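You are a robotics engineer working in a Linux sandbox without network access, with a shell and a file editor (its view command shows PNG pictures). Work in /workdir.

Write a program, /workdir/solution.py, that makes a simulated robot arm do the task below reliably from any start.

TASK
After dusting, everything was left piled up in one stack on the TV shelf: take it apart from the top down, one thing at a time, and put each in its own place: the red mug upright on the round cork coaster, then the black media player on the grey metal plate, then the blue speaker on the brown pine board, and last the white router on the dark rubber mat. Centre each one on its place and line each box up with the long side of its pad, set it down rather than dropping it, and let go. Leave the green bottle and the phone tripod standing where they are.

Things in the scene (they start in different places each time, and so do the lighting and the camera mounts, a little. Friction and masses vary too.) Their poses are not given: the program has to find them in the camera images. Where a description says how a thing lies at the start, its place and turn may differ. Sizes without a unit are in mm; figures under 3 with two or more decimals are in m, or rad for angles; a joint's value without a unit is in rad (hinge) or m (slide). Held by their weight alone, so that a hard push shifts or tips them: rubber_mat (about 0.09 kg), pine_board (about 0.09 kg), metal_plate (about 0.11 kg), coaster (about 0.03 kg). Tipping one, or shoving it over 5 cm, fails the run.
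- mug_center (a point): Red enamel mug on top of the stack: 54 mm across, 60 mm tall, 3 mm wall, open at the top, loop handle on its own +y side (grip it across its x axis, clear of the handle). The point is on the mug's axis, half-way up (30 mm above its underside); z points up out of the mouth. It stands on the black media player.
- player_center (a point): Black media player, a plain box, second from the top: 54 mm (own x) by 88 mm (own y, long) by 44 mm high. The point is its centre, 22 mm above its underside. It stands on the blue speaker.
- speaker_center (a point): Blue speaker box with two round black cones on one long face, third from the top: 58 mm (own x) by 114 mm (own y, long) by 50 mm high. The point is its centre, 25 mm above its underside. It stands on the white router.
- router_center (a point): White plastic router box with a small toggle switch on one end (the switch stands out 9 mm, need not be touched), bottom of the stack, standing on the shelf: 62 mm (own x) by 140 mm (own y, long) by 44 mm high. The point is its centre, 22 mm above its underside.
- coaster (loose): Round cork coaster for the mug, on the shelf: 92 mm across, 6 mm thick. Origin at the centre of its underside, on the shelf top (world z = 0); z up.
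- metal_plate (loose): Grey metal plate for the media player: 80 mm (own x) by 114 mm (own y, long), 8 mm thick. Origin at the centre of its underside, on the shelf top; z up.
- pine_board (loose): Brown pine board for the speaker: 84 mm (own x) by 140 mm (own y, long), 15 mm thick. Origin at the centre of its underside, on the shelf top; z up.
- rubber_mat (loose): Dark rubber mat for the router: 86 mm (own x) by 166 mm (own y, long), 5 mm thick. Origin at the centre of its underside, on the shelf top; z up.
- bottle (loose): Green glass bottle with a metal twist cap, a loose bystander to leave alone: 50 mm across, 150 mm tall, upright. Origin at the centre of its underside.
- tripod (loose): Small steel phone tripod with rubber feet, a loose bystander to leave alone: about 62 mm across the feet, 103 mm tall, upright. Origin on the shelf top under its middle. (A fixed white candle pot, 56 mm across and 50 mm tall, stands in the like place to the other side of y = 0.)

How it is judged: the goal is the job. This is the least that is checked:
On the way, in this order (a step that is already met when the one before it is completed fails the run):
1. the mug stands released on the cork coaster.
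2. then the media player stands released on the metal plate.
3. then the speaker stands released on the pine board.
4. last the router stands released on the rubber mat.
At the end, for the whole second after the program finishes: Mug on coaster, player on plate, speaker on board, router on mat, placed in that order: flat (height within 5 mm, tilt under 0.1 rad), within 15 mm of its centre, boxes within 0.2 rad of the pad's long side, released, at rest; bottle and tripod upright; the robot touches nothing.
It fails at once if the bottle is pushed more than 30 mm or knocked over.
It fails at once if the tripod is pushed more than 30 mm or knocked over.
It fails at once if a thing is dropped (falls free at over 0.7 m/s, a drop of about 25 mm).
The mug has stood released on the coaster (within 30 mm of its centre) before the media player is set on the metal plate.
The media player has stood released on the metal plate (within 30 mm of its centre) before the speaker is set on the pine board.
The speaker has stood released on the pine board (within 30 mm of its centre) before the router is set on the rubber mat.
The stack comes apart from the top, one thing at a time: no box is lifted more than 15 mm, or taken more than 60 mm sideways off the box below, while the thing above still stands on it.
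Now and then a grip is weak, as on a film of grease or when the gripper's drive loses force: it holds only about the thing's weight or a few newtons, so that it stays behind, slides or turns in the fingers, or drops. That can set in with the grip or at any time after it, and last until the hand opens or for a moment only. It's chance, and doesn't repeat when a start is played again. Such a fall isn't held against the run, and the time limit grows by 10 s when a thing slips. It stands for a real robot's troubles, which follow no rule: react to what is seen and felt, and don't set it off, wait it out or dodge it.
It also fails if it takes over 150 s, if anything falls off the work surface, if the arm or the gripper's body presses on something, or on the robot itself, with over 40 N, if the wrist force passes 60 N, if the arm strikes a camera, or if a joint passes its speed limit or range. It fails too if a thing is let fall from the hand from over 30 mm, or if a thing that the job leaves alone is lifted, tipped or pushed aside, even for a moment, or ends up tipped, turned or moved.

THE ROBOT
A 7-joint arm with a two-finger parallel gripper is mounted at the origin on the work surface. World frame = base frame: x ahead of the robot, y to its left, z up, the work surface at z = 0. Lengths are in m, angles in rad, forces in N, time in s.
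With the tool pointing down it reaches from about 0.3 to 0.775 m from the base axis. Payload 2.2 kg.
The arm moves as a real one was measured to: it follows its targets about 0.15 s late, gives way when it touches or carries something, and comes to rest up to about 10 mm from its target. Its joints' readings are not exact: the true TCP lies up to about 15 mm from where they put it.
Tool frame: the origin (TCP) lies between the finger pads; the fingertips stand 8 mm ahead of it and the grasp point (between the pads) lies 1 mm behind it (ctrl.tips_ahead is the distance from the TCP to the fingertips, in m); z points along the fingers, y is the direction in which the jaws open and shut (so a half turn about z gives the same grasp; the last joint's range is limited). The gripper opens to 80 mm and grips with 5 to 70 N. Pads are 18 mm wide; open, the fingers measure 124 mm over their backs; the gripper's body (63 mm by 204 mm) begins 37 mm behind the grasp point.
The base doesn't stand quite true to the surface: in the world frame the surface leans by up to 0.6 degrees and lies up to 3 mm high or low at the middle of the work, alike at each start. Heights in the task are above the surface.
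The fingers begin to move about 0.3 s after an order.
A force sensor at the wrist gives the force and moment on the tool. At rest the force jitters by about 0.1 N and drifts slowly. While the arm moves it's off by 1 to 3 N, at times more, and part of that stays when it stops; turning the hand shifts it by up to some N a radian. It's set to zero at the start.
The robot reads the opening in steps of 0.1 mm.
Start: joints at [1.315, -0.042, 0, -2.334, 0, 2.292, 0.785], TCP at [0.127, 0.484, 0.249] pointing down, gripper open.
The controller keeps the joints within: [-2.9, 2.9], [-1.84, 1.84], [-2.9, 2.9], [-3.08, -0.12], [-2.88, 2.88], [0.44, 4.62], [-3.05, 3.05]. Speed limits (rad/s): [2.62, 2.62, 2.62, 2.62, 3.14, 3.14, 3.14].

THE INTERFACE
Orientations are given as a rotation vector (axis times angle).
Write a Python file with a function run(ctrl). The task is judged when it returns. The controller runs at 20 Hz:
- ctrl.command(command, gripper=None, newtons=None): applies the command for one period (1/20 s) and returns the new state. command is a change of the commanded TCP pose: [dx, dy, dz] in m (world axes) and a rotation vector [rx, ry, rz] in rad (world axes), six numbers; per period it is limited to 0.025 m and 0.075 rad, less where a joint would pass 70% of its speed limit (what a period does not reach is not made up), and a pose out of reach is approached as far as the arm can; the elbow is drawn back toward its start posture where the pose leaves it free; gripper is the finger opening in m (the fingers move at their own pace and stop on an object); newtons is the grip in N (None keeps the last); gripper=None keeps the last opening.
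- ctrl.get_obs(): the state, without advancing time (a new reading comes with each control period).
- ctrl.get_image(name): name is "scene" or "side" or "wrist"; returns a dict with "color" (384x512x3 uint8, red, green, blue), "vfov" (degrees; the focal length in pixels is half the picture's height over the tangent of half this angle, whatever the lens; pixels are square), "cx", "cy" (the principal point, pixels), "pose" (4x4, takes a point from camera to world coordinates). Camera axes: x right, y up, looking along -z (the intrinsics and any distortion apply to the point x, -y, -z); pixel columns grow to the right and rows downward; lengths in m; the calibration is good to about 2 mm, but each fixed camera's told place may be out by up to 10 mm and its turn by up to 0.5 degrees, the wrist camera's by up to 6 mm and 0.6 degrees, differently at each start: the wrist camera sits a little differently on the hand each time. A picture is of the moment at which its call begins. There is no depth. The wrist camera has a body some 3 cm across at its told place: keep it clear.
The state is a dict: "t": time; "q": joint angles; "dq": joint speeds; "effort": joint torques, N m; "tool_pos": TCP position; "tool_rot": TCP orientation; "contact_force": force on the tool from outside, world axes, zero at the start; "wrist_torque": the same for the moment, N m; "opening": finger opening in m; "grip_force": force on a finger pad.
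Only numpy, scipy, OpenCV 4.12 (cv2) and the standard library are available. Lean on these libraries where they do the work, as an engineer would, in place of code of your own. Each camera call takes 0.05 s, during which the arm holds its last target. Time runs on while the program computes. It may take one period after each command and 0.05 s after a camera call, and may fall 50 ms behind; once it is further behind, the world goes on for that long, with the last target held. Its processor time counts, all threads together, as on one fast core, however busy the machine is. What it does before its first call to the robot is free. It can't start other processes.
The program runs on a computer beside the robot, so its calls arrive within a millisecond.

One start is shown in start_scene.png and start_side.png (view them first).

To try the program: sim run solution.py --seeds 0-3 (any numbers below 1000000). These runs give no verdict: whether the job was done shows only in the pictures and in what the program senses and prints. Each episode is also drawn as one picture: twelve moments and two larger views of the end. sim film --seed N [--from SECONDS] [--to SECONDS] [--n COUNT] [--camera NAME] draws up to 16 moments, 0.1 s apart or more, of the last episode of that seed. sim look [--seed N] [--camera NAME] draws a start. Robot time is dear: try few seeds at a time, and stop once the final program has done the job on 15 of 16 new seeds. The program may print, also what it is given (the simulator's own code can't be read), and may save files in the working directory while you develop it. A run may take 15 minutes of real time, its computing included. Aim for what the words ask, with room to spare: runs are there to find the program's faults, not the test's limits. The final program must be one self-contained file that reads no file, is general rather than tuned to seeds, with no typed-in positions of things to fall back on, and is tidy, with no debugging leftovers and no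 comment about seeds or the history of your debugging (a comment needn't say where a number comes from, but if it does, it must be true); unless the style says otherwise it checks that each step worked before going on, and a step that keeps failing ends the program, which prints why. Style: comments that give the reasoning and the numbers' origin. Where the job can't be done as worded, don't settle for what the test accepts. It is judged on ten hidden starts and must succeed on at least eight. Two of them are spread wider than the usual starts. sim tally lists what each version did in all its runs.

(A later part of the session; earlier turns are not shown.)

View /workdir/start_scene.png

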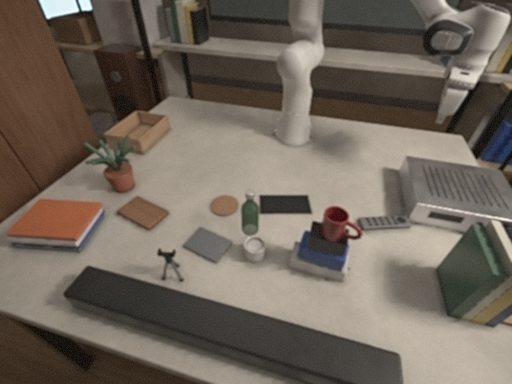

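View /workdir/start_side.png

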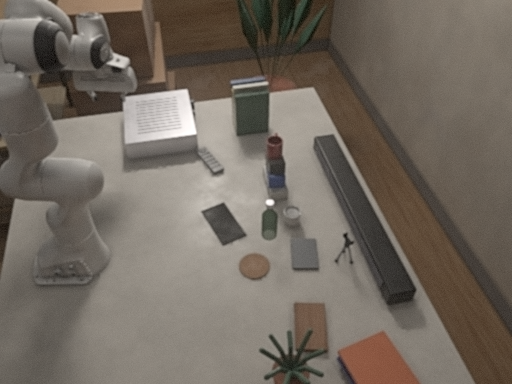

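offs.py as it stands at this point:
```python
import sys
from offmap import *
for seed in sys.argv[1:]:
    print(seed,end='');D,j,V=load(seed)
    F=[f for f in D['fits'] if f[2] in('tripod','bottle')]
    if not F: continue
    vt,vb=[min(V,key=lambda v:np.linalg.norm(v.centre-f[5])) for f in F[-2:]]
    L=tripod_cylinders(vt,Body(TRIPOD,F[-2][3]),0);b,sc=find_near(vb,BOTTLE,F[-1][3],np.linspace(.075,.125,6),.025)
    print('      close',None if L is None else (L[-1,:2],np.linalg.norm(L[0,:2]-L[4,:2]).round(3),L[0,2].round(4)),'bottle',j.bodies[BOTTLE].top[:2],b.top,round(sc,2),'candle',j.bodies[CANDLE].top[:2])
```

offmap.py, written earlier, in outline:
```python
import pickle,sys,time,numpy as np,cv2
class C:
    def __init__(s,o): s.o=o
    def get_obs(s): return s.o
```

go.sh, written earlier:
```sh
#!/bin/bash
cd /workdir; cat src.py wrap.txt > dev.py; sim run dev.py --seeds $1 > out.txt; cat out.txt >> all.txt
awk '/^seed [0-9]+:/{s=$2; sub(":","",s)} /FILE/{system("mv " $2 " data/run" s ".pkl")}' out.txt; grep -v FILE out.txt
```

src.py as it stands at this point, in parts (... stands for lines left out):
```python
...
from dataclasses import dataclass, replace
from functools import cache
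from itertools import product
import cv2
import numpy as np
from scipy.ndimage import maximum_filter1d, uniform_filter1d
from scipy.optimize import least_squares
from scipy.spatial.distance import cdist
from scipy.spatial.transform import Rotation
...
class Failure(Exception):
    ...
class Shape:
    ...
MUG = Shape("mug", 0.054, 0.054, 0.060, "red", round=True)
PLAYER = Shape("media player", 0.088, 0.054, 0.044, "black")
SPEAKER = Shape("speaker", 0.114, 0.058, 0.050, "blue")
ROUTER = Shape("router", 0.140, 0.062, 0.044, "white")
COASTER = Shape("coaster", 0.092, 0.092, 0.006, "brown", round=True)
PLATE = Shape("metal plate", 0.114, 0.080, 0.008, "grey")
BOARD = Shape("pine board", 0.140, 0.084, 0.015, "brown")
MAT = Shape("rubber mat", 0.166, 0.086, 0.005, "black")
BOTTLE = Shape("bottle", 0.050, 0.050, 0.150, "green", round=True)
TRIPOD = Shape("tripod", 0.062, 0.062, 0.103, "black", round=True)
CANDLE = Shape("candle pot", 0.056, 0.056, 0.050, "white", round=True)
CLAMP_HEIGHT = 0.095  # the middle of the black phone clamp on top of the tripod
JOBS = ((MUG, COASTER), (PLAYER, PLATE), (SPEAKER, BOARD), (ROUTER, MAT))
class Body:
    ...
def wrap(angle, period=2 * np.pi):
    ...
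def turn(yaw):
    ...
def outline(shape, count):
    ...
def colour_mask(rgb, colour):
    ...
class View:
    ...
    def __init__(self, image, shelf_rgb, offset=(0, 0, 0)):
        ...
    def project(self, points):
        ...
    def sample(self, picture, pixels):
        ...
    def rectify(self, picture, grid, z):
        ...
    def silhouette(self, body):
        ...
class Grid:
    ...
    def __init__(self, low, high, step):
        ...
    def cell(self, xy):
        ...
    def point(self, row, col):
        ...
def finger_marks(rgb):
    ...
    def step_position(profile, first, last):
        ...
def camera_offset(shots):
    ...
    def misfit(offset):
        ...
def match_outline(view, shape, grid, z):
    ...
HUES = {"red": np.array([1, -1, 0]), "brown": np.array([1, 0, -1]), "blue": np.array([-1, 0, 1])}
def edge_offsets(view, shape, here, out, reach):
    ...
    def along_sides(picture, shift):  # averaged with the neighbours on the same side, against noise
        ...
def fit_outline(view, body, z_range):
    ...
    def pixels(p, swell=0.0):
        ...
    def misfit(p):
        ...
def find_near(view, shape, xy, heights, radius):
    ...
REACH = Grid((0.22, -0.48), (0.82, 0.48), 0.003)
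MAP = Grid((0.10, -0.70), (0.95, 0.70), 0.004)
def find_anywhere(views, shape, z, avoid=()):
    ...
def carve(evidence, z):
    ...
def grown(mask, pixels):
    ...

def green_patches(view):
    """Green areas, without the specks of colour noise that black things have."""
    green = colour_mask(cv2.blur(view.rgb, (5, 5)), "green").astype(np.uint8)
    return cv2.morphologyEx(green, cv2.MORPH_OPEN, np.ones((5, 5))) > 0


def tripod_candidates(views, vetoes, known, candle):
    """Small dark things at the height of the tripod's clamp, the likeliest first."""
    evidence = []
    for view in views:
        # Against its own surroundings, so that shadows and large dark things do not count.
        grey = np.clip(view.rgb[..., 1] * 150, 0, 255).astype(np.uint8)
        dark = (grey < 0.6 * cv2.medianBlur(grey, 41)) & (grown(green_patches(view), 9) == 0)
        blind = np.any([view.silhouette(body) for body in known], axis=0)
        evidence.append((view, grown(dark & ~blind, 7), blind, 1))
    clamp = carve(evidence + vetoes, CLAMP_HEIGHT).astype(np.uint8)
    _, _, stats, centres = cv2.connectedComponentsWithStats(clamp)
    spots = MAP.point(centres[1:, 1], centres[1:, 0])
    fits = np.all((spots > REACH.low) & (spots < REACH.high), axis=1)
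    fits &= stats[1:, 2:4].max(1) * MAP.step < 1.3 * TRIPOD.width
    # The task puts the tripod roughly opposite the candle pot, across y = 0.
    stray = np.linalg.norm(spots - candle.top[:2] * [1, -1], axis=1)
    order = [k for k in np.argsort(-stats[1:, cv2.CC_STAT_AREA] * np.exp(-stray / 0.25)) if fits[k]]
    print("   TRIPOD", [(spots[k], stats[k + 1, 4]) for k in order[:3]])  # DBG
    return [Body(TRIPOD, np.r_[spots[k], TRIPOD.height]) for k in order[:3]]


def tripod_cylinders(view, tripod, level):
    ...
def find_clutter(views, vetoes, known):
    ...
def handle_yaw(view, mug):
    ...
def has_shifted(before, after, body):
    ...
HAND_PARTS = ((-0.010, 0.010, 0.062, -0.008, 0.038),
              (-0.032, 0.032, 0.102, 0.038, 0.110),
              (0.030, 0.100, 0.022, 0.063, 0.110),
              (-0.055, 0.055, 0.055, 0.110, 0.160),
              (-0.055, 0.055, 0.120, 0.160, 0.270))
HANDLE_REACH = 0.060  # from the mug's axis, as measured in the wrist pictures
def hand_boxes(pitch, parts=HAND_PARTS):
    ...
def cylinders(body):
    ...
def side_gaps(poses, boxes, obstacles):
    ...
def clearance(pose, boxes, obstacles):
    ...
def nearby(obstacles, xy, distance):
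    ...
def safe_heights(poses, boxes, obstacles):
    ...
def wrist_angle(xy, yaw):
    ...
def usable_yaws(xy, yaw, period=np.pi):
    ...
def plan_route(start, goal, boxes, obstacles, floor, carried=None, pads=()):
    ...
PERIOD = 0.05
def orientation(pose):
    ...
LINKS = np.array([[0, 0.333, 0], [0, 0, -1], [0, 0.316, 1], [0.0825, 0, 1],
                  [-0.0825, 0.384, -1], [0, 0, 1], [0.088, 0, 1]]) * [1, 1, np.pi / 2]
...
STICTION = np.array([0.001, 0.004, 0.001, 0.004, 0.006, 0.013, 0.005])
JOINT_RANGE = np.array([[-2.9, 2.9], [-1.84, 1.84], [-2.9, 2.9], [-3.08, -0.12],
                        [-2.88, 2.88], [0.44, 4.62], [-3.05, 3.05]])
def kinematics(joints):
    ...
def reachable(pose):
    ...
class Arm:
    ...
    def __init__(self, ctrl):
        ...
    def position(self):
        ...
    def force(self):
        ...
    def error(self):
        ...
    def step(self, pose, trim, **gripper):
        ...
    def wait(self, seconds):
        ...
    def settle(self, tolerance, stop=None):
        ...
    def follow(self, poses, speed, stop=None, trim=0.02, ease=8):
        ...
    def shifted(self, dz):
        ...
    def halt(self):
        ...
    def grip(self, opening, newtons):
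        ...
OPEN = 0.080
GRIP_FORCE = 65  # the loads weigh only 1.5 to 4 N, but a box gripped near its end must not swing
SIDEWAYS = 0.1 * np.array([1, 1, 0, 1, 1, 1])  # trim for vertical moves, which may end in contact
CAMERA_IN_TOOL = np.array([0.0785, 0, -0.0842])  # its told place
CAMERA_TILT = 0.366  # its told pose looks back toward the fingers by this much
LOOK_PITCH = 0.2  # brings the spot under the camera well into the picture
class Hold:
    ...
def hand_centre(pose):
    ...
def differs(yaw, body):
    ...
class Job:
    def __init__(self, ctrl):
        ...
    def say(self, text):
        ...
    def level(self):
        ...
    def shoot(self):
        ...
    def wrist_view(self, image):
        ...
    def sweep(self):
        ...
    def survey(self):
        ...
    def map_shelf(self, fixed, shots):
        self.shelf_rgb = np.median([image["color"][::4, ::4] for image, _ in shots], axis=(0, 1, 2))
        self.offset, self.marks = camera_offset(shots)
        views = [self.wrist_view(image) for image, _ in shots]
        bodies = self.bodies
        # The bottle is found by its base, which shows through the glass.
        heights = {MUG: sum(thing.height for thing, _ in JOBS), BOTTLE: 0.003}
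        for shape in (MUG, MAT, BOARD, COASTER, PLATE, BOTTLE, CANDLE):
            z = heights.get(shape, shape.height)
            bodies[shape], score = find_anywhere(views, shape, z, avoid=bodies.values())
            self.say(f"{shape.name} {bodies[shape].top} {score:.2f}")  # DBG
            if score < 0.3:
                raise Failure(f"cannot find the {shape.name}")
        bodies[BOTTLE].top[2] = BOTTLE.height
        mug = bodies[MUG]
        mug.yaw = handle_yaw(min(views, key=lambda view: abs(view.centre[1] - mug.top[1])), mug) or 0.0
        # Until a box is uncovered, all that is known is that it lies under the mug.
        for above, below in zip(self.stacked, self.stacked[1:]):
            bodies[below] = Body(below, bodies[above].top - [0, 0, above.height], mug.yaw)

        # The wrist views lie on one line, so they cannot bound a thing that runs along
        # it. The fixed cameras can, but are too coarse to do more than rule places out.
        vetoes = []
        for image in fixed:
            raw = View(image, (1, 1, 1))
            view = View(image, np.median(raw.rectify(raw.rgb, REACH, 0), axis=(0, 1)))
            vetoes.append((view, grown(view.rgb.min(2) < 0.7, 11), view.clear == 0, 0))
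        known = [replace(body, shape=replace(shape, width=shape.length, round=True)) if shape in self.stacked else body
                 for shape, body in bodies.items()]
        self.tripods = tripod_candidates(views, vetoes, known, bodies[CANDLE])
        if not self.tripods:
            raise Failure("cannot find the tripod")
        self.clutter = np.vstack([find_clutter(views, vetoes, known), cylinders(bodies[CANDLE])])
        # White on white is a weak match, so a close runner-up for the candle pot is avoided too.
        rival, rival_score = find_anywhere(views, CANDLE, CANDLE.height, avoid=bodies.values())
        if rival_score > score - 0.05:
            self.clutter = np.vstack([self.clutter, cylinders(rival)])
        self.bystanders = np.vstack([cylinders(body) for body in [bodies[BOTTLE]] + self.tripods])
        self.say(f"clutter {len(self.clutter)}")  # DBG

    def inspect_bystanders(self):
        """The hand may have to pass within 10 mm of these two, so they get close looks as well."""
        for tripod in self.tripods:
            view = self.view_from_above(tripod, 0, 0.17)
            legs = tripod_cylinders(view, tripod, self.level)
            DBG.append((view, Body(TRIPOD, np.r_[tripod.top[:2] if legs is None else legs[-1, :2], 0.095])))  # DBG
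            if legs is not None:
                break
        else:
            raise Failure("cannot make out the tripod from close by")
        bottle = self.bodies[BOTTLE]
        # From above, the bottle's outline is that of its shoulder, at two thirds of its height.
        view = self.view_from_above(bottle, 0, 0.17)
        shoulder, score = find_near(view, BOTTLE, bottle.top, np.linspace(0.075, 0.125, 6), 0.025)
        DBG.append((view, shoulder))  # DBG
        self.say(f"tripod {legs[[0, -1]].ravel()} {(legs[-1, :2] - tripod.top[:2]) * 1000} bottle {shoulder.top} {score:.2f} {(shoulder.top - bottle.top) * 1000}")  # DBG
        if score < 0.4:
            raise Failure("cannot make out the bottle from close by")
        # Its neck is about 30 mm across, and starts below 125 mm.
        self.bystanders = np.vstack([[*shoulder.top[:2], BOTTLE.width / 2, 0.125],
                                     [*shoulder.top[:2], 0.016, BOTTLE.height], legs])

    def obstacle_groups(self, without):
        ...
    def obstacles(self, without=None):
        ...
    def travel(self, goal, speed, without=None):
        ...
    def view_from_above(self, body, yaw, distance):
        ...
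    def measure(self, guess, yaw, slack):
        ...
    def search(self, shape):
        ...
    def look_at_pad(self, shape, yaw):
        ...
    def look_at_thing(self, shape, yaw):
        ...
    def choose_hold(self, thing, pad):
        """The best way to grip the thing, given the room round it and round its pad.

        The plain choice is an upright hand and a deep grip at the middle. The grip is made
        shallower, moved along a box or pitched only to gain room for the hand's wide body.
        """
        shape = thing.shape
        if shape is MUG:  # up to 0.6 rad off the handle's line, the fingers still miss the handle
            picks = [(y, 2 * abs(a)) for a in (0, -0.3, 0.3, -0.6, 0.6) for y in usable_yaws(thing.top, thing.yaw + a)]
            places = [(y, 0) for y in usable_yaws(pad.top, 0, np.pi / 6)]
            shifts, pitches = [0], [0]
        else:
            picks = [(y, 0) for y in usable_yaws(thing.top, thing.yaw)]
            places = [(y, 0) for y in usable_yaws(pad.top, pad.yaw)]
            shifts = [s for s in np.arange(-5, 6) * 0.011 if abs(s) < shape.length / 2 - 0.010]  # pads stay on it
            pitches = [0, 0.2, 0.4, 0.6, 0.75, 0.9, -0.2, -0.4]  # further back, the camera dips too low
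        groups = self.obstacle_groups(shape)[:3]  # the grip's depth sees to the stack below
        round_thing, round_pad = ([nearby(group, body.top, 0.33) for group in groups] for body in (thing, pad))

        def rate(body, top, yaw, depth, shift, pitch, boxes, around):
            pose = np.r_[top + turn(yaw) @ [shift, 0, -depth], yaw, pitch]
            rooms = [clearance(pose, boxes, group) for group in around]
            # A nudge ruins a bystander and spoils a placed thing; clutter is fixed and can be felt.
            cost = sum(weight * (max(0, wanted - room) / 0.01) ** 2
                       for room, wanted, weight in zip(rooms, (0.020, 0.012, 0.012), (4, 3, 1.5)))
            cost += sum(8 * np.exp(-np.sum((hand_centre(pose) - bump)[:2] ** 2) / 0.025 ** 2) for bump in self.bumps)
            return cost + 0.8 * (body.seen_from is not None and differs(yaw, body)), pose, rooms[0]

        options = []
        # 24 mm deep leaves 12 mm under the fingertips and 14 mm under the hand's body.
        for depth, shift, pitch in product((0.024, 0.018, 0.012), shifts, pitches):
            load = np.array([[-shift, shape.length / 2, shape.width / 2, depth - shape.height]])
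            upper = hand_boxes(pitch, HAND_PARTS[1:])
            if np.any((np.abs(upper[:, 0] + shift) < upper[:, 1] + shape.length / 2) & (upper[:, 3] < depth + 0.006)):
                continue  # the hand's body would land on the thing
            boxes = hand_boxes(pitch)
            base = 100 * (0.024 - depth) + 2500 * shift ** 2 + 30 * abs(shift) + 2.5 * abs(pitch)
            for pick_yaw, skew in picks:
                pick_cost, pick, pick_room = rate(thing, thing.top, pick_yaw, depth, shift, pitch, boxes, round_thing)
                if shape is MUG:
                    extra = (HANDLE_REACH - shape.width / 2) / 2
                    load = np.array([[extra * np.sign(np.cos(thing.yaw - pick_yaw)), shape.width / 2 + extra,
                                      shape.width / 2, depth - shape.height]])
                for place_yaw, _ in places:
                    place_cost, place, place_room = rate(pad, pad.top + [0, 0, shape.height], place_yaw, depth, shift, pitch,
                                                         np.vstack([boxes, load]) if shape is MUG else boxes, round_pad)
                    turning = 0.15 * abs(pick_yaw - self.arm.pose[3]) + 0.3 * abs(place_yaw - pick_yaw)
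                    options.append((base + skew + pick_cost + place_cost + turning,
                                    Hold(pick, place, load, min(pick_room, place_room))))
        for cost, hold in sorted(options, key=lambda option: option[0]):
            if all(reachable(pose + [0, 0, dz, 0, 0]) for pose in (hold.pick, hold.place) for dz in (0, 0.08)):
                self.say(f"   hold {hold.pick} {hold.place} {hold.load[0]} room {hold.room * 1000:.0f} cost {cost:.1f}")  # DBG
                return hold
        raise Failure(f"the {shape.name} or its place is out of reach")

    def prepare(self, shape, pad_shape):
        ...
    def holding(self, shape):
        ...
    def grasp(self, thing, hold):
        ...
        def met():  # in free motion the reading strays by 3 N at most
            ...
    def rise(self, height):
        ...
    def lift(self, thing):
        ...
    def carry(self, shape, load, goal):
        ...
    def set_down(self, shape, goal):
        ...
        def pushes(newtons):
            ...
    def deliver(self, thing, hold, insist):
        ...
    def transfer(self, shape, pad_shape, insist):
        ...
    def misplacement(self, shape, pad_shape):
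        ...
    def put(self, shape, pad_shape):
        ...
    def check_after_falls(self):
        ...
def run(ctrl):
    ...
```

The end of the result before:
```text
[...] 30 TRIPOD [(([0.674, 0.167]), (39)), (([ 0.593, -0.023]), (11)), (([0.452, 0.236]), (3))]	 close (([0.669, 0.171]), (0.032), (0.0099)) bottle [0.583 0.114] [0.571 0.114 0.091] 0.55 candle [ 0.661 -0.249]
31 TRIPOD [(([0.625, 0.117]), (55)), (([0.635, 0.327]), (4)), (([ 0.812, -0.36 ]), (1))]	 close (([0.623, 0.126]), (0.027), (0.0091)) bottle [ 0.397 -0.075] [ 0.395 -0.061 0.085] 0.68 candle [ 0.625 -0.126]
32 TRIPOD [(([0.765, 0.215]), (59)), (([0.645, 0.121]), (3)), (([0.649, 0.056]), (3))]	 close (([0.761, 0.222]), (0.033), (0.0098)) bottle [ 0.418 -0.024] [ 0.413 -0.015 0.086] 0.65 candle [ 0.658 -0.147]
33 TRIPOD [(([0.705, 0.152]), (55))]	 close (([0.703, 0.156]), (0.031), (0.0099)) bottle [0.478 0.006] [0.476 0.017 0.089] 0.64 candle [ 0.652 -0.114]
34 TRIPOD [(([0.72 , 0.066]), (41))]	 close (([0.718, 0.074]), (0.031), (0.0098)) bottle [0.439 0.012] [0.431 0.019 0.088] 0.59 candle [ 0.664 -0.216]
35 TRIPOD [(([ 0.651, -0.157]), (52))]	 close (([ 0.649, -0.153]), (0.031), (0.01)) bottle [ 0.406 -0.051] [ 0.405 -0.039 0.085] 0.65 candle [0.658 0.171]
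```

```bash
cd /workdir; python3 - <<'E'
s=open('src.py').read()
def rep(a,b):
    global s
    assert s.count(a)==1,a
    s=s.replace(a,b)
rep("clamp = carve(evidence + vetoes, CLAMP_HEIGHT)","clamp = carve(evidence, CLAMP_HEIGHT)")
rep("def tripod_candidates(views, vetoes, known, candle)","def tripod_candidates(views, known, candle)")
rep("tripod_candidates(views, vetoes, known, bodies","tripod_candidates(views, known, bodies")
rep('''        # Its neck is about 30 mm across, and starts below 125 mm.
        self.bystanders = np.vstack([[*shoulder.top[:2], BOTTLE.width / 2, 0.125],
                                     [*shoulder.top[:2], 0.016, BOTTLE.height], legs])''','''        # Above 115 mm there is only its neck and cap, 24 mm across in the pictures.
        self.bystanders = np.vstack([[*shoulder.top[:2], BOTTLE.width / 2, 0.115],
                                     [*shoulder.top[:2], 0.014, BOTTLE.height], legs])''')
rep("is that of its shoulder, at two thirds of its height.","is that of its shoulder, about 90 mm up.")
rep("np.linspace(0.075, 0.125, 6), 0.025)","np.linspace(0.07, 0.11, 5), 0.03)")
open('src.py','w').write(s)
E
python3 offs.py 3 5 $(seq 7 35) | grep TRIPOD | sed 's/array//g;s/np.int32//g;s/np.float64//g;s/[][()]//g' | tr -s ' ' | cut -c1-80 | paste - -
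cat > offh.py <<'E'
import sys,io,contextlib
from offmap import *
for seed in sys.argv[1:]:
    with contextlib.redirect_stdout(io.StringIO()): D,j,V=load(seed)
    F=[f for f in D['fits'] if f[2] in('tripod','bottle')];vt,vb=[min(V,key=lambda v:np.linalg.norm(v.centre-f[5])) for f in F[-2:]]
    L=tripod_cylinders(vt,Body(TRIPOD,F[-2][3]),0);b=F[-1][3]
    if L is None: L=np.array([[*j.tripods[0].top[:2],.02,.103]]);b=j.bodies[BOTTLE].top
    j.bystanders=np.vstack([[*b[:2],.025,.115],[*b[:2],.014,.15],L]);r=[];j.say=lambda t:r.append(t.split('cost')[1])
    for _,p in JOBS: j.bodies[p].top[1]+=.007
    for s in j.stacked: j.bodies[s].top[1]+=.005
    out=[];t=time.process_time()
    for s,p in JOBS:
        h=j.choose_hold(j.bodies[s],j.bodies[p]);out.append('room %3.0f p%+.2f s%+3.0f c%5s'%(h.room*1000,h.pick[4],0 if s is MUG else -h.load[0,0]*1000,r[-1]))
        y=j.bodies[s].yaw+h.place[3]-h.pick[3];j.stacked.remove(s);j.bodies[s]=Body(s,j.bodies[p].top+[0,0,s.height],y)
    print(seed,*out,'%.1fs'%(time.process_time()-t),sep=' | ')
E
python3 offh.py $(seq 14 35); python3 offmap.py 24 18 30 19 25 32 >/dev/null
```

View /workdir/m.png

```text
3 TRIPOD 0.629, -0.176, 34, 0.802, 0.306, 8, 0.485, -0.44 , 4	5 TRIPOD 0.634, 0.15 , 67, 0.459, 0.294, 14, 0.728, 0.268, 3
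7 TRIPOD 0.701, -0.196, 25, 0.816, -0.346, 2, 0.804, 0.31 , 4	8 TRIPOD 0.641, -0.172, 48, 0.802, 0.294, 10, 0.461, 0.257, 8
9 TRIPOD 0.682, -0.16 , 36, 0.471, 0.268, 22, 0.459, 0.305, 11	10 TRIPOD 0.598, -0.157, 20, 0.808, 0.312, 5, 0.796, -0.304, 1
11 TRIPOD 0.682, 0.084, 57, 0.461, 0.285, 13, 0.808, 0.308, 3	12 TRIPOD 0.638, 0.166, 54, 0.456, 0.302, 23, 0.45 , 0.337, 15
13 TRIPOD 0.692, -0.149, 38, 0.812, 0.024, 3, 0.36 , 0.468, 7	14 TRIPOD 0.627, 0.138, 59, 0.354, 0.472, 8, 0.804, 0.31 , 2
15 TRIPOD 0.671, -0.011, 18, 0.677, -0.041, 9, 0.362, 0.472, 2	16 TRIPOD 0.638, -0.141, 38, 0.554, 0.02 , 2, 0.455, 0.301, 4
17 TRIPOD 0.665, -0.169, 49, 0.432, 0.4 , 15, 0.432, 0.43 , 12	18 TRIPOD 0.765, 0.197, 40, 0.459, 0.298, 37, 0.446, 0.351, 15
19 TRIPOD 0.585, -0.289, 60, 0.804, 0.292, 7, 0.364, 0.472, 5	20 TRIPOD 0.661, 0.143, 47, 0.802, 0.308, 8, 0.358, 0.472, 4
21 TRIPOD 0.709, 0.177, 59, 0.694, 0.129, 12, 0.799, 0.295, 6	22 TRIPOD 0.675, -0.133, 40, 0.515, 0.181, 12, 0.806, 0.307, 9
23 TRIPOD 0.687, -0.184, 54, 0.804, 0.302, 4, 0.356, 0.468, 7	24 TRIPOD 0.652, 0.122, 49, 0.8 , 0.294, 8, 0.48 , -0.108, 1
25 TRIPOD 0.698, -0.136, 30, 0.458, 0.299, 27, 0.45 , 0.334, 21	26 TRIPOD 0.674, 0.139, 64, 0.42 , 0.479, 19, 0.357, 0.473, 12
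27 TRIPOD 0.647, 0.089, 43, 0.804, 0.292, 9, 0.432, 0.423, 8	28 TRIPOD 0.677, -0.142, 35, 0.612, -0.226, 2, 0.8 , 0.296, 3
29 TRIPOD 0.705, -0.135, 28, 0.806, 0.312, 8, 0.354, 0.468, 8	30 TRIPOD 0.676, 0.165, 45, 0.458, 0.317, 53, 0.593, -0.022, 13
31 TRIPOD 0.625, 0.115, 58, 0.635, 0.327, 4, 0.415, 0.413, 7	32 TRIPOD 0.765, 0.215, 59, 0.803, 0.296, 11, 0.645, 0.121, 3
33 TRIPOD 0.706, 0.15 , 61, 0.798, 0.295, 5	34 TRIPOD 0.721, 0.064, 45, 0.805, 0.301, 14, 0.424, 0.466, 12
35 TRIPOD 0.651, -0.157, 52, 0.656, -0.116, 3, 0.453, 0.303, 8	
14 | room  61 p+0.00 s +0 c  0.1 | room  48 p+0.20 s-11 c  2.0 | room  45 p+0.00 s +0 c  0.2 | room  84 p+0.00 s +0 c  0.1 | 0.5s
15 | room  42 p+0.00 s +0 c  0.2 | room   9 p+0.75 s-33 c 11.9 | room  81 p+0.00 s +0 c  0.6 | room  71 p+0.00 s +0 c  0.5 | 0.4s
16 | room  19 p+0.00 s +0 c  0.3 | room  19 p-0.20 s+22 c  3.0 | room  17 p-0.40 s+22 c  4.5 | room  19 p-0.20 s+33 c  4.9 | 0.4s
17 | room  73 p+0.00 s +0 c  0.1 | room  38 p+0.00 s +0 c  0.1 | room  55 p+0.00 s +0 c  0.0 | room  38 p+0.00 s +0 c  0.0 | 0.4s
18 | room 113 p+0.00 s +0 c  0.2 | room  71 p+0.00 s +0 c  0.4 | room  52 p+0.00 s +0 c  0.3 | room  19 p-0.20 s+11 c  1.5 | 0.4s
19 | room  20 p+0.00 s +0 c  0.1 | room  44 p+0.00 s +0 c  0.2 | room  48 p+0.00 s +0 c  0.3 | room  42 p+0.00 s +0 c  0.2 | 0.3s
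20 | room  31 p+0.00 s +0 c  0.0 | room  59 p+0.00 s +0 c  0.3 | room  97 p+0.00 s +0 c  0.2 | room  79 p+0.00 s +0 c  0.3 | 0.2s
21 | room  99 p+0.00 s +0 c  0.1 | room 129 p+0.00 s +0 c  0.1 | room  21 p-0.40 s+22 c  3.6 | room  23 p+0.00 s +0 c  1.3 | 0.3s
22 | room  79 p+0.00 s +0 c  0.2 | room  49 p+0.00 s +0 c  0.3 | room  38 p+0.00 s +0 c  0.5 | room  20 p+0.00 s+11 c  1.0 | 0.4s
23 | room  93 p+0.00 s +0 c  0.1 | room 104 p+0.00 s +0 c  0.2 | room  79 p+0.00 s +0 c  0.2 | room  73 p+0.00 s +0 c  0.2 | 0.4s
24 | room 131 p+0.00 s +0 c  0.1 | room 108 p+0.00 s +0 c  0.3 | room  21 p-0.20 s+11 c  1.4 | room  64 p+0.00 s +0 c  2.3 | 0.2s
25 | room  83 p+0.00 s +0 c  0.2 | room 210 p+0.00 s +0 c  0.4 | room  55 p+0.00 s +0 c  0.3 | room  66 p+0.00 s +0 c  0.3 | 0.4s
26 | room  68 p+0.00 s +0 c  0.7 | room  27 p+0.00 s +0 c  0.5 | room  16 p+0.00 s +0 c  1.0 | room  16 p+0.20 s +0 c  2.1 | 0.2s
27 | room 104 p+0.00 s +0 c  0.3 | room  -6 p+0.20 s-33 c 31.6 | room  81 p+0.00 s +0 c  0.7 | room  79 p+0.00 s +0 c  0.7 | 0.4s
28 | room 118 p+0.00 s +0 c  5.3 | room  88 p+0.00 s +0 c  0.7 | room  55 p+0.00 s +0 c  0.6 | room  20 p+0.00 s+11 c  3.9 | 0.3s
29 | room  21 p+0.00 s +0 c  0.1 | room 217 p+0.00 s +0 c  0.0 | room  67 p+0.00 s +0 c  0.1 | room  66 p+0.00 s +0 c  0.9 | 0.2s
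30 | room  74 p+0.00 s +0 c  0.1 | room  60 p+0.00 s +0 c  0.2 | room  91 p+0.00 s +0 c  0.6 | room  89 p+0.00 s +0 c  0.3 | 0.4s
31 | room  42 p+0.00 s +0 c  0.3 | room  69 p+0.00 s +0 c  0.3 | room  46 p+0.00 s +0 c  0.2 | room  41 p+0.00 s +0 c  0.3 | 0.4s
32 | room  92 p+0.00 s +0 c  0.2 | room  92 p+0.00 s +0 c  0.5 | room  96 p+0.00 s +0 c  0.6 | room 103 p+0.00 s +0 c  0.6 | 0.3s
33 | room  49 p+0.00 s +0 c  0.1 | room  23 p+0.20 s +0 c  0.7 | room  19 p+0.00 s +0 c  0.1 | room  71 p+0.00 s +0 c  0.1 | 0.2s
34 | room  48 p+0.00 s +0 c  0.4 | room  91 p+0.00 s +0 c  0.6 | room  20 p+0.00 s +0 c  0.6 | room  66 p+0.00 s +0 c  0.6 | 0.2s
35 | room  78 p+0.00 s +0 c  1.3 | room  65 p-0.20 s+11 c  2.4 | room  49 p+0.20 s-11 c  1.5 | room  26 p+0.20 s-11 c  1.4 | 0.5s
```

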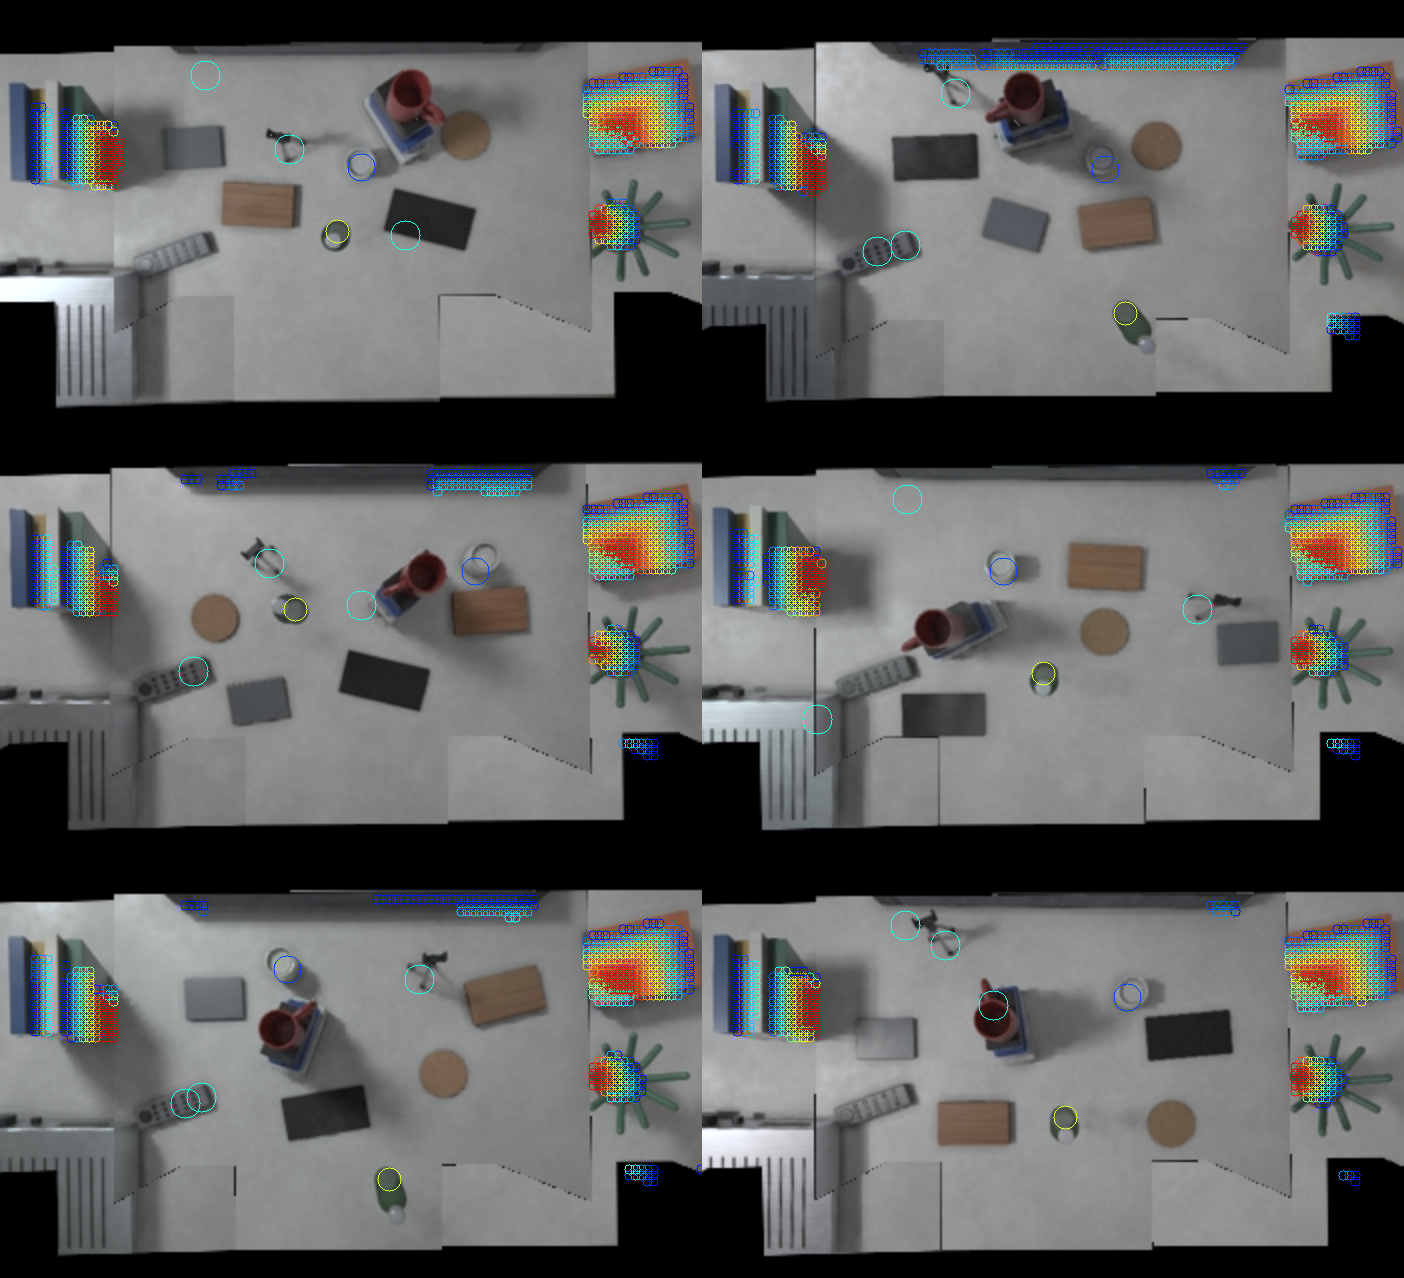

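```bash
cd /workdir; python3 offmap.py 27 16 >/dev/null; python3 - <<'E'
import sys; sys.path.insert(0,'/workdir')
from offmap import *
D,j,V=load(27)
for s,b in j.bodies.items(): print(s.name,b.top,round(b.yaw,2))
by=np.array([[.492,-.03,.025,.115],[.492,-.03,.014,.15],[.642,.103,.02,.103]]);pad=j.bodies[PLATE];top=pad.top+[0,.007,.044]
for yaw in (pad.yaw,pad.yaw-np.pi):
  for p in (0,.4,.6,.75,.9,-.4):
    print(round(yaw,2),p,[ '%3.0f%s'%(1000*clearance(q:=np.r_[top+turn(yaw)@[s,0,-.012],yaw,p],hand_boxes(p),by),' ' if reachable(q) else '!') for s in np.arange(-3,4)*.011])
E
```

View /workdir/m.png

```text
   TRIPOD [(array([0.647, 0.089]), np.int32(43)), (array([0.804, 0.292]), np.int32(9)), (array([0.432, 0.423]), np.int32(8))]
mug [ 0.595 -0.189  0.198] 2.83
rubber mat [ 0.433 -0.276  0.005] 1.4
pine board [0.604 0.303 0.015] 1.4
coaster [0.43  0.168 0.006] 0.0
metal plate [0.544 0.102 0.008] 1.47
bottle [ 0.496 -0.045  0.15 ] 0.0
candle pot [ 0.727 -0.138  0.05 ] 0.0
media player [ 0.595 -0.189  0.138] 2.83
speaker [ 0.595 -0.189  0.094] 2.83
router [ 0.595 -0.189  0.044] 2.83
1.47 0 ['-15 ', '-24 ', '-24 ', '-24 ', '-24 ', '-24 ', '-23 ']
1.47 0.4 [' -9 ', ' -8 ', '-19 ', '-20 ', '-20 ', '-20 ', '-20 ']
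1.47 0.6 ['-15 ', '-16 ', '-17 ', '-21 ', '-20 ', '-21 ', '-21 ']
1.47 0.75 ['-29 ', '-30 ', '-20 ', '-20 ', '-23 ', '-23 ', '-22 ']
1.47 0.9 ['-26 ', '-27 ', '-28 ', '-29 ', '-27 ', '-23 ', '-23 ']
1.47 -0.4 ['-22 ', '-23 ', '-23 ', '-23 ', '-20 ', '-17 ', ' -6 ']
-1.68 0 ['-23 ', '-24 ', '-24 ', '-24 ', '-24 ', '-24 ', '-15 ']
-1.68 0.4 [' -6!', '-17!', '-20!', '-23!', '-23!', '-23!', '-22!']
-1.68 0.6 ['  4!', ' -7!', '-18!', '-21!', '-23!', '-24!', '-24!']
-1.68 0.75 [' 11!', '  0!', '-11!', '-22!', '-21!', '-20!', '-21!']
-1.68 0.9 [' 19!', '  8!', ' -3!', '-14!', '-24!', '-24!', '-24!']
-1.68 -0.4 ['-20 ', '-20 ', '-20 ', '-20 ', '-19 ', '-10 ', '-10 ']
```

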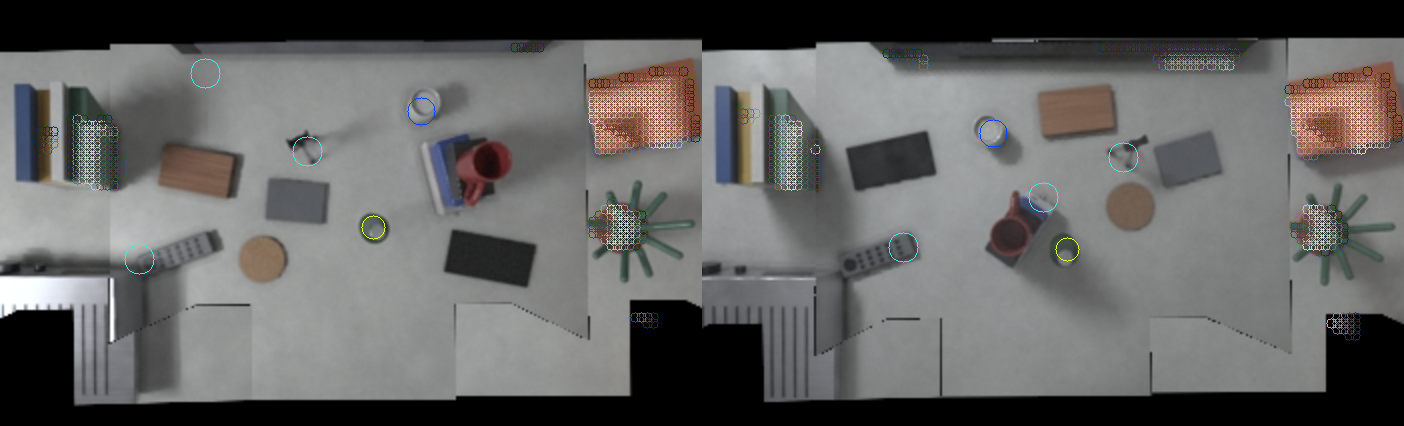

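```bash
cd /workdir; python3 - <<'E'
s=open('src.py').read()
def rep(a,b):
    global s
    assert s.count(a)==1,a
    s=s.replace(a,b)
rep("-0.2, -0.4]  # further back, the camera dips too low","-0.2, -0.4, -0.6, -0.75]")
rep('''                continue  # the hand's body would land on the thing
''','''                continue  # the hand's body would land on the thing
            if upper[:, 3].min() < load[0, 3] + 0.008:
                continue  # or the camera on whatever the thing stands on
''')
open('src.py','w').write(s)
E
./go.sh 15,16,18,27 > /dev/null; cat > show.sh <<'E'
awk '/ hold /{h=$0;next} / grip [0-9]/{sub(/^ *[0-9.]+ s +/,"        ",h);print h} {print}' out.txt | grep -v -e FILE -e 'route z' -e TRIPOD -e '^ *[67]\.[0-9] s.*[0-9]$' -e printed: -e drawn | grep -v -E '\] -?[0-9.]+ (0\.[6-9][0-9]|1\.00) moved' | sed 's/  peaks.*limit): /  /' | cut -c1-170
E
bash show.sh
```

```text
seed 15: ran (75.12 s, 2.72 s of it while the program computed)
  {'wrist_N': 4.33, 'joint_speed': 0.65}
      11.8 s  tripod [ 0.682 -0.037  0.01   0.103  0.678 -0.022  0.033  0.035] [  6.802 -10.123] bottle [ 0.474 -0.049  0.088] 0.62 [  2.146   8.265 -61.956]
        hold [0.53  0.144 0.176 0.29  0.   ] [ 0.547 -0.214  0.044  0.524  0.   ] [-0.017  0.043  0.027 -0.036] room 52 cost 0.1
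      20.4 s  grip 0.0522 64.9 err [-0.116  0.444 -1.2  ]
       STILL 74 1.0
      27.6 s  touch at [-0.147  0.222  2.553] F [-2.955  0.467  6.859]
      30.9 s  the mug is on the coaster, 0.9 mm and 0.000 rad off
        hold [ 0.559  0.164  0.122  0.553 -0.75 ] [ 0.568  0.001  0.041  1.817 -0.75 ] [-0.033  0.044  0.027 -0.032] room 2 cost 19.5
      41.1 s  grip 0.0538 64.5 err [-1.835 -0.353  0.96 ]
       STILL 25 1.0
      47.9 s  touch at [ 1.023 -0.465 -4.636] F [-1.161  0.78   3.518]
      73.5 s  giving up: no way to move the media player without touching the bottle or the tripod
    least room 0.5 mm at 49.3 s
seed 16: ran (114.07 s, 3.82 s of it while the program computed)
  {'wrist_N': 4.81, 'joint_speed': 0.71}
      12.8 s  tripod [ 0.643 -0.141  0.009  0.103  0.637 -0.126  0.033  0.035] [-0.707 14.146] bottle [ 0.455 -0.011  0.089] 0.60 [  3.803  16.187 -60.892]
        hold [0.492 0.063 0.174 3.073 0.   ] [ 0.535 -0.144  0.043 -0.524  0.   ] [-0.017  0.043  0.027 -0.036] room 19 cost 1.2
      22.6 s  grip 0.0522 64.9 err [ 0.11  -0.564  0.898]
       STILL 73 0.958904109589041
      29.8 s  touch at [ 0.125  0.368 -0.591] F [-3.1    0.835  7.056]
      32.7 s  the mug is on the coaster, 2.3 mm and 0.000 rad off
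        hold [ 0.46   0.088  0.112 -0.548  0.4  ] [ 0.634 -0.292  0.03   1.866  0.4  ] [ 0.033  0.044  0.027 -0.02 ] room 18 cost 6.0
      47.0 s  grip 0.0537 65.0 err [-1.072  0.635 -0.433]
       STILL 142 1.0
      55.4 s  touch at [ 0.933 -0.231  0.285] F [-1.103  0.411  5.331]
      58.7 s  the media player is on the metal plate, 4.8 mm and 0.001 rad off
        hold [ 0.454  0.099  0.066 -0.605  0.4  ] [ 0.715  0.007  0.046 -1.446  0.4  ] [ 0.044  0.057  0.029 -0.026] room 23 cost 7.4
      69.4 s  grip 0.0577 64.9 err [-0.902 -0.185  0.759]
       STILL 90 0.12222222222222222
      70.6 s  the grip on the speaker is weak; putting it back to grip it anew
      71.7 s  touch at [-2.868 -0.082 10.759] F [-2.859 -0.087  5.645]
      71.7 s  the speaker touched down early; seating it
      73.7 s  seated at [-0.237 -0.434 -2.102] F [-0.268 -0.176  3.673]
        hold [ 0.462  0.093  0.072 -0.61   0.4  ] [ 0.717 -0.004  0.052 -1.446  0.4  ] [ 0.033  0.057  0.029 -0.032] room 14 cost 7.2
      81.1 s  grip 0.0577 64.9 err [-0.409 -0.003  0.672]
       STILL 136 0.9926470588235294
      86.4 s  touch at [-0.002 -0.261 -2.051] F [-4.482  0.691 11.626]
      89.2 s  the speaker is on the pine board, 0.7 mm and 0.010 rad off
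        hold [ 0.445  0.102  0.016 -0.577  0.2  ] [0.638 0.275 0.028 1.785 0.2  ] [ 0.055  0.07   0.031 -0.02 ] room 21 cost 10.4
     102.9 s  grip 0.0616 64.9 err [-1.021 -0.614 -0.004]
       STILL 67 0.9552238805970149
     109.8 s  touch at [-0.513 -0.211 -1.962] F [-4.049 -1.134  7.038]
     112.5 s  the router is on the rubber mat, 4.4 mm and 0.005 rad off
     112.5 s  done
    least room 7.6 mm at 44.9 s
seed 18: ran (81.18 s, 3.48 s of it while the program computed)
  {'wrist_N': 5.82, 'joint_speed': 0.61}
      14.7 s  tripod [0.761 0.187 0.01  0.103 0.763 0.203 0.033 0.035] [-1.86   6.708] bottle [ 0.319 -0.14   0.084] 0.70 [ -6.078   3.988 -66.203]
        hold [0.682 0.044 0.176 2.059 0.   ] [ 0.651 -0.2    0.044  2.094  0.   ] [ 0.017  0.043  0.027 -0.036] room 118 cost 0.0
      23.0 s  grip 0.0522 64.9 err [ 0.888  0.24  -0.522]
       STILL 73 1.0
      28.6 s  touch at [ 0.361  0.119 -0.022] F [-4.359  3.822 13.264]
      32.0 s  the mug is on the coaster, 2.5 mm and 0.000 rad off
        hold [0.686 0.038 0.115 1.935 0.   ] [0.497 0.082 0.028 1.289 0.   ] [-0.     0.044  0.027 -0.02 ] room 89 cost 0.2
      39.9 s  grip 0.0537 64.9 err [ 1.028  0.119 -1.605]
       STILL 61 1.0
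      45.1 s  touch at [ 0.424  0.213 -0.27 ] F [-0.935 -0.959  4.813]
      48.0 s  the media player is on the metal plate, 1.5 mm and 0.001 rad off
        hold [0.686 0.038 0.07  1.854 0.   ] [ 0.5   -0.121  0.04   1.718  0.   ] [-0.     0.057  0.029 -0.026] room 55 cost 0.1
      54.5 s  grip 0.0577 64.9 err [ 0.645 -0.042 -1.045]
       STILL 38 0.9736842105263158
      59.7 s  touch at [ 0.598  0.094 -2.353] F [-0.95   0.084  4.325]
      62.7 s  the speaker is on the pine board, 1.7 mm and 0.008 rad off
        hold [ 0.681  0.051  0.022  1.842 -0.2  ] [ 0.629  0.25   0.029  1.62  -0.2  ] [-0.011  0.07   0.031 -0.02 ] room 21 cost 1.2
      70.8 s  grip 0.0617 64.8 err [-0.433  0.401 -0.305]
       STILL 11 0.7272727272727273
      76.4 s  touch at [ 0.016 -0.029 -2.164] F [-3.989 -0.671  7.155]
      79.7 s  the router is on the rubber mat, 1.6 mm and 0.003 rad off
      79.7 s  done
    least room 18.2 mm at 72.8 s
seed 27: ran (102.57 s, 2.67 s of it while the program computed)
  {'wrist_N': 6.75, 'joint_speed': 0.69}
      12.2 s  tripod [0.65  0.087 0.01  0.103 0.643 0.102 0.033 0.035] [-4.328 12.236] bottle [ 0.492 -0.03   0.088] 0.66 [ -4.142  15.308 -61.872]
        hold [ 0.588 -0.177  0.178 -0.291  0.   ] [ 0.427  0.192  0.041 -0.524  0.   ] [-0.017  0.043  0.027 -0.036] room 111 cost 0.1
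      20.4 s  grip 0.0522 64.9 err [-0.502 -0.366 -0.53 ]
       STILL 68 0.9558823529411765
      27.4 s  touch at [0.246 0.267 1.467] F [-2.032 -0.749  8.122]
      30.3 s  the mug is on the coaster, 1.8 mm and 0.000 rad off
        hold [ 0.618 -0.173  0.113  0.169 -0.6  ] [ 0.544  0.152  0.026  1.493 -0.6  ] [-0.033  0.044  0.027 -0.02 ] room 14 cost 21.0
      41.6 s  grip 0.0537 64.7 err [-1.46   0.413 -0.084]
      47.9 s  touch at [ 0.157 -0.451 18.075] F [ 1.094  0.367 11.615]
      47.9 s  the media player touched down early; seating it
      50.3 s  seated at [-0.365 -0.785  2.356] F [0.163 0.461 2.065]
      54.7 s  the media player is on the metal plate, 7.4 mm and 0.006 rad off
        hold [ 0.59  -0.174  0.069  0.294  0.   ] [0.602 0.314 0.042 1.388 0.   ] [-0.     0.057  0.029 -0.026] room 43 cost 0.3
      63.2 s  grip 0.0578 37.6 err [-0.246  0.175 -0.472]
      64.5 s  the speaker stayed behind
        hold [ 0.589 -0.172  0.069  0.305  0.   ] [0.602 0.314 0.042 1.388 0.   ] [-0.     0.057  0.029 -0.026] room 41 cost 0.3
      72.3 s  grip 0.0577 64.8 err [ 0.25  -0.039  0.385]
       STILL 44 1.0
      79.5 s  touch at [-0.247 -0.312 -1.847] F [-0.768 -0.526  3.629]
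      82.5 s  the speaker is on the pine board, 0.9 mm and 0.005 rad off
        hold [ 0.588 -0.171  0.016  0.272  0.   ] [ 0.426 -0.267  0.025  1.4    0.   ] [-0.     0.07   0.031 -0.02 ] room 39 cost 0.3
      92.8 s  grip 0.0617 64.8 err [-0.066  0.211 -0.408]
       STILL 84 0.9285714285714286
      98.2 s  touch at [-0.188 -0.352 -5.554] F [-1.826  1.633  4.922]
     101.0 s  the router is on the rubber mat, 2.8 mm and 0.001 rad off
     101.0 s  done
    least room 9.8 mm at 83.9 s
4 run
```

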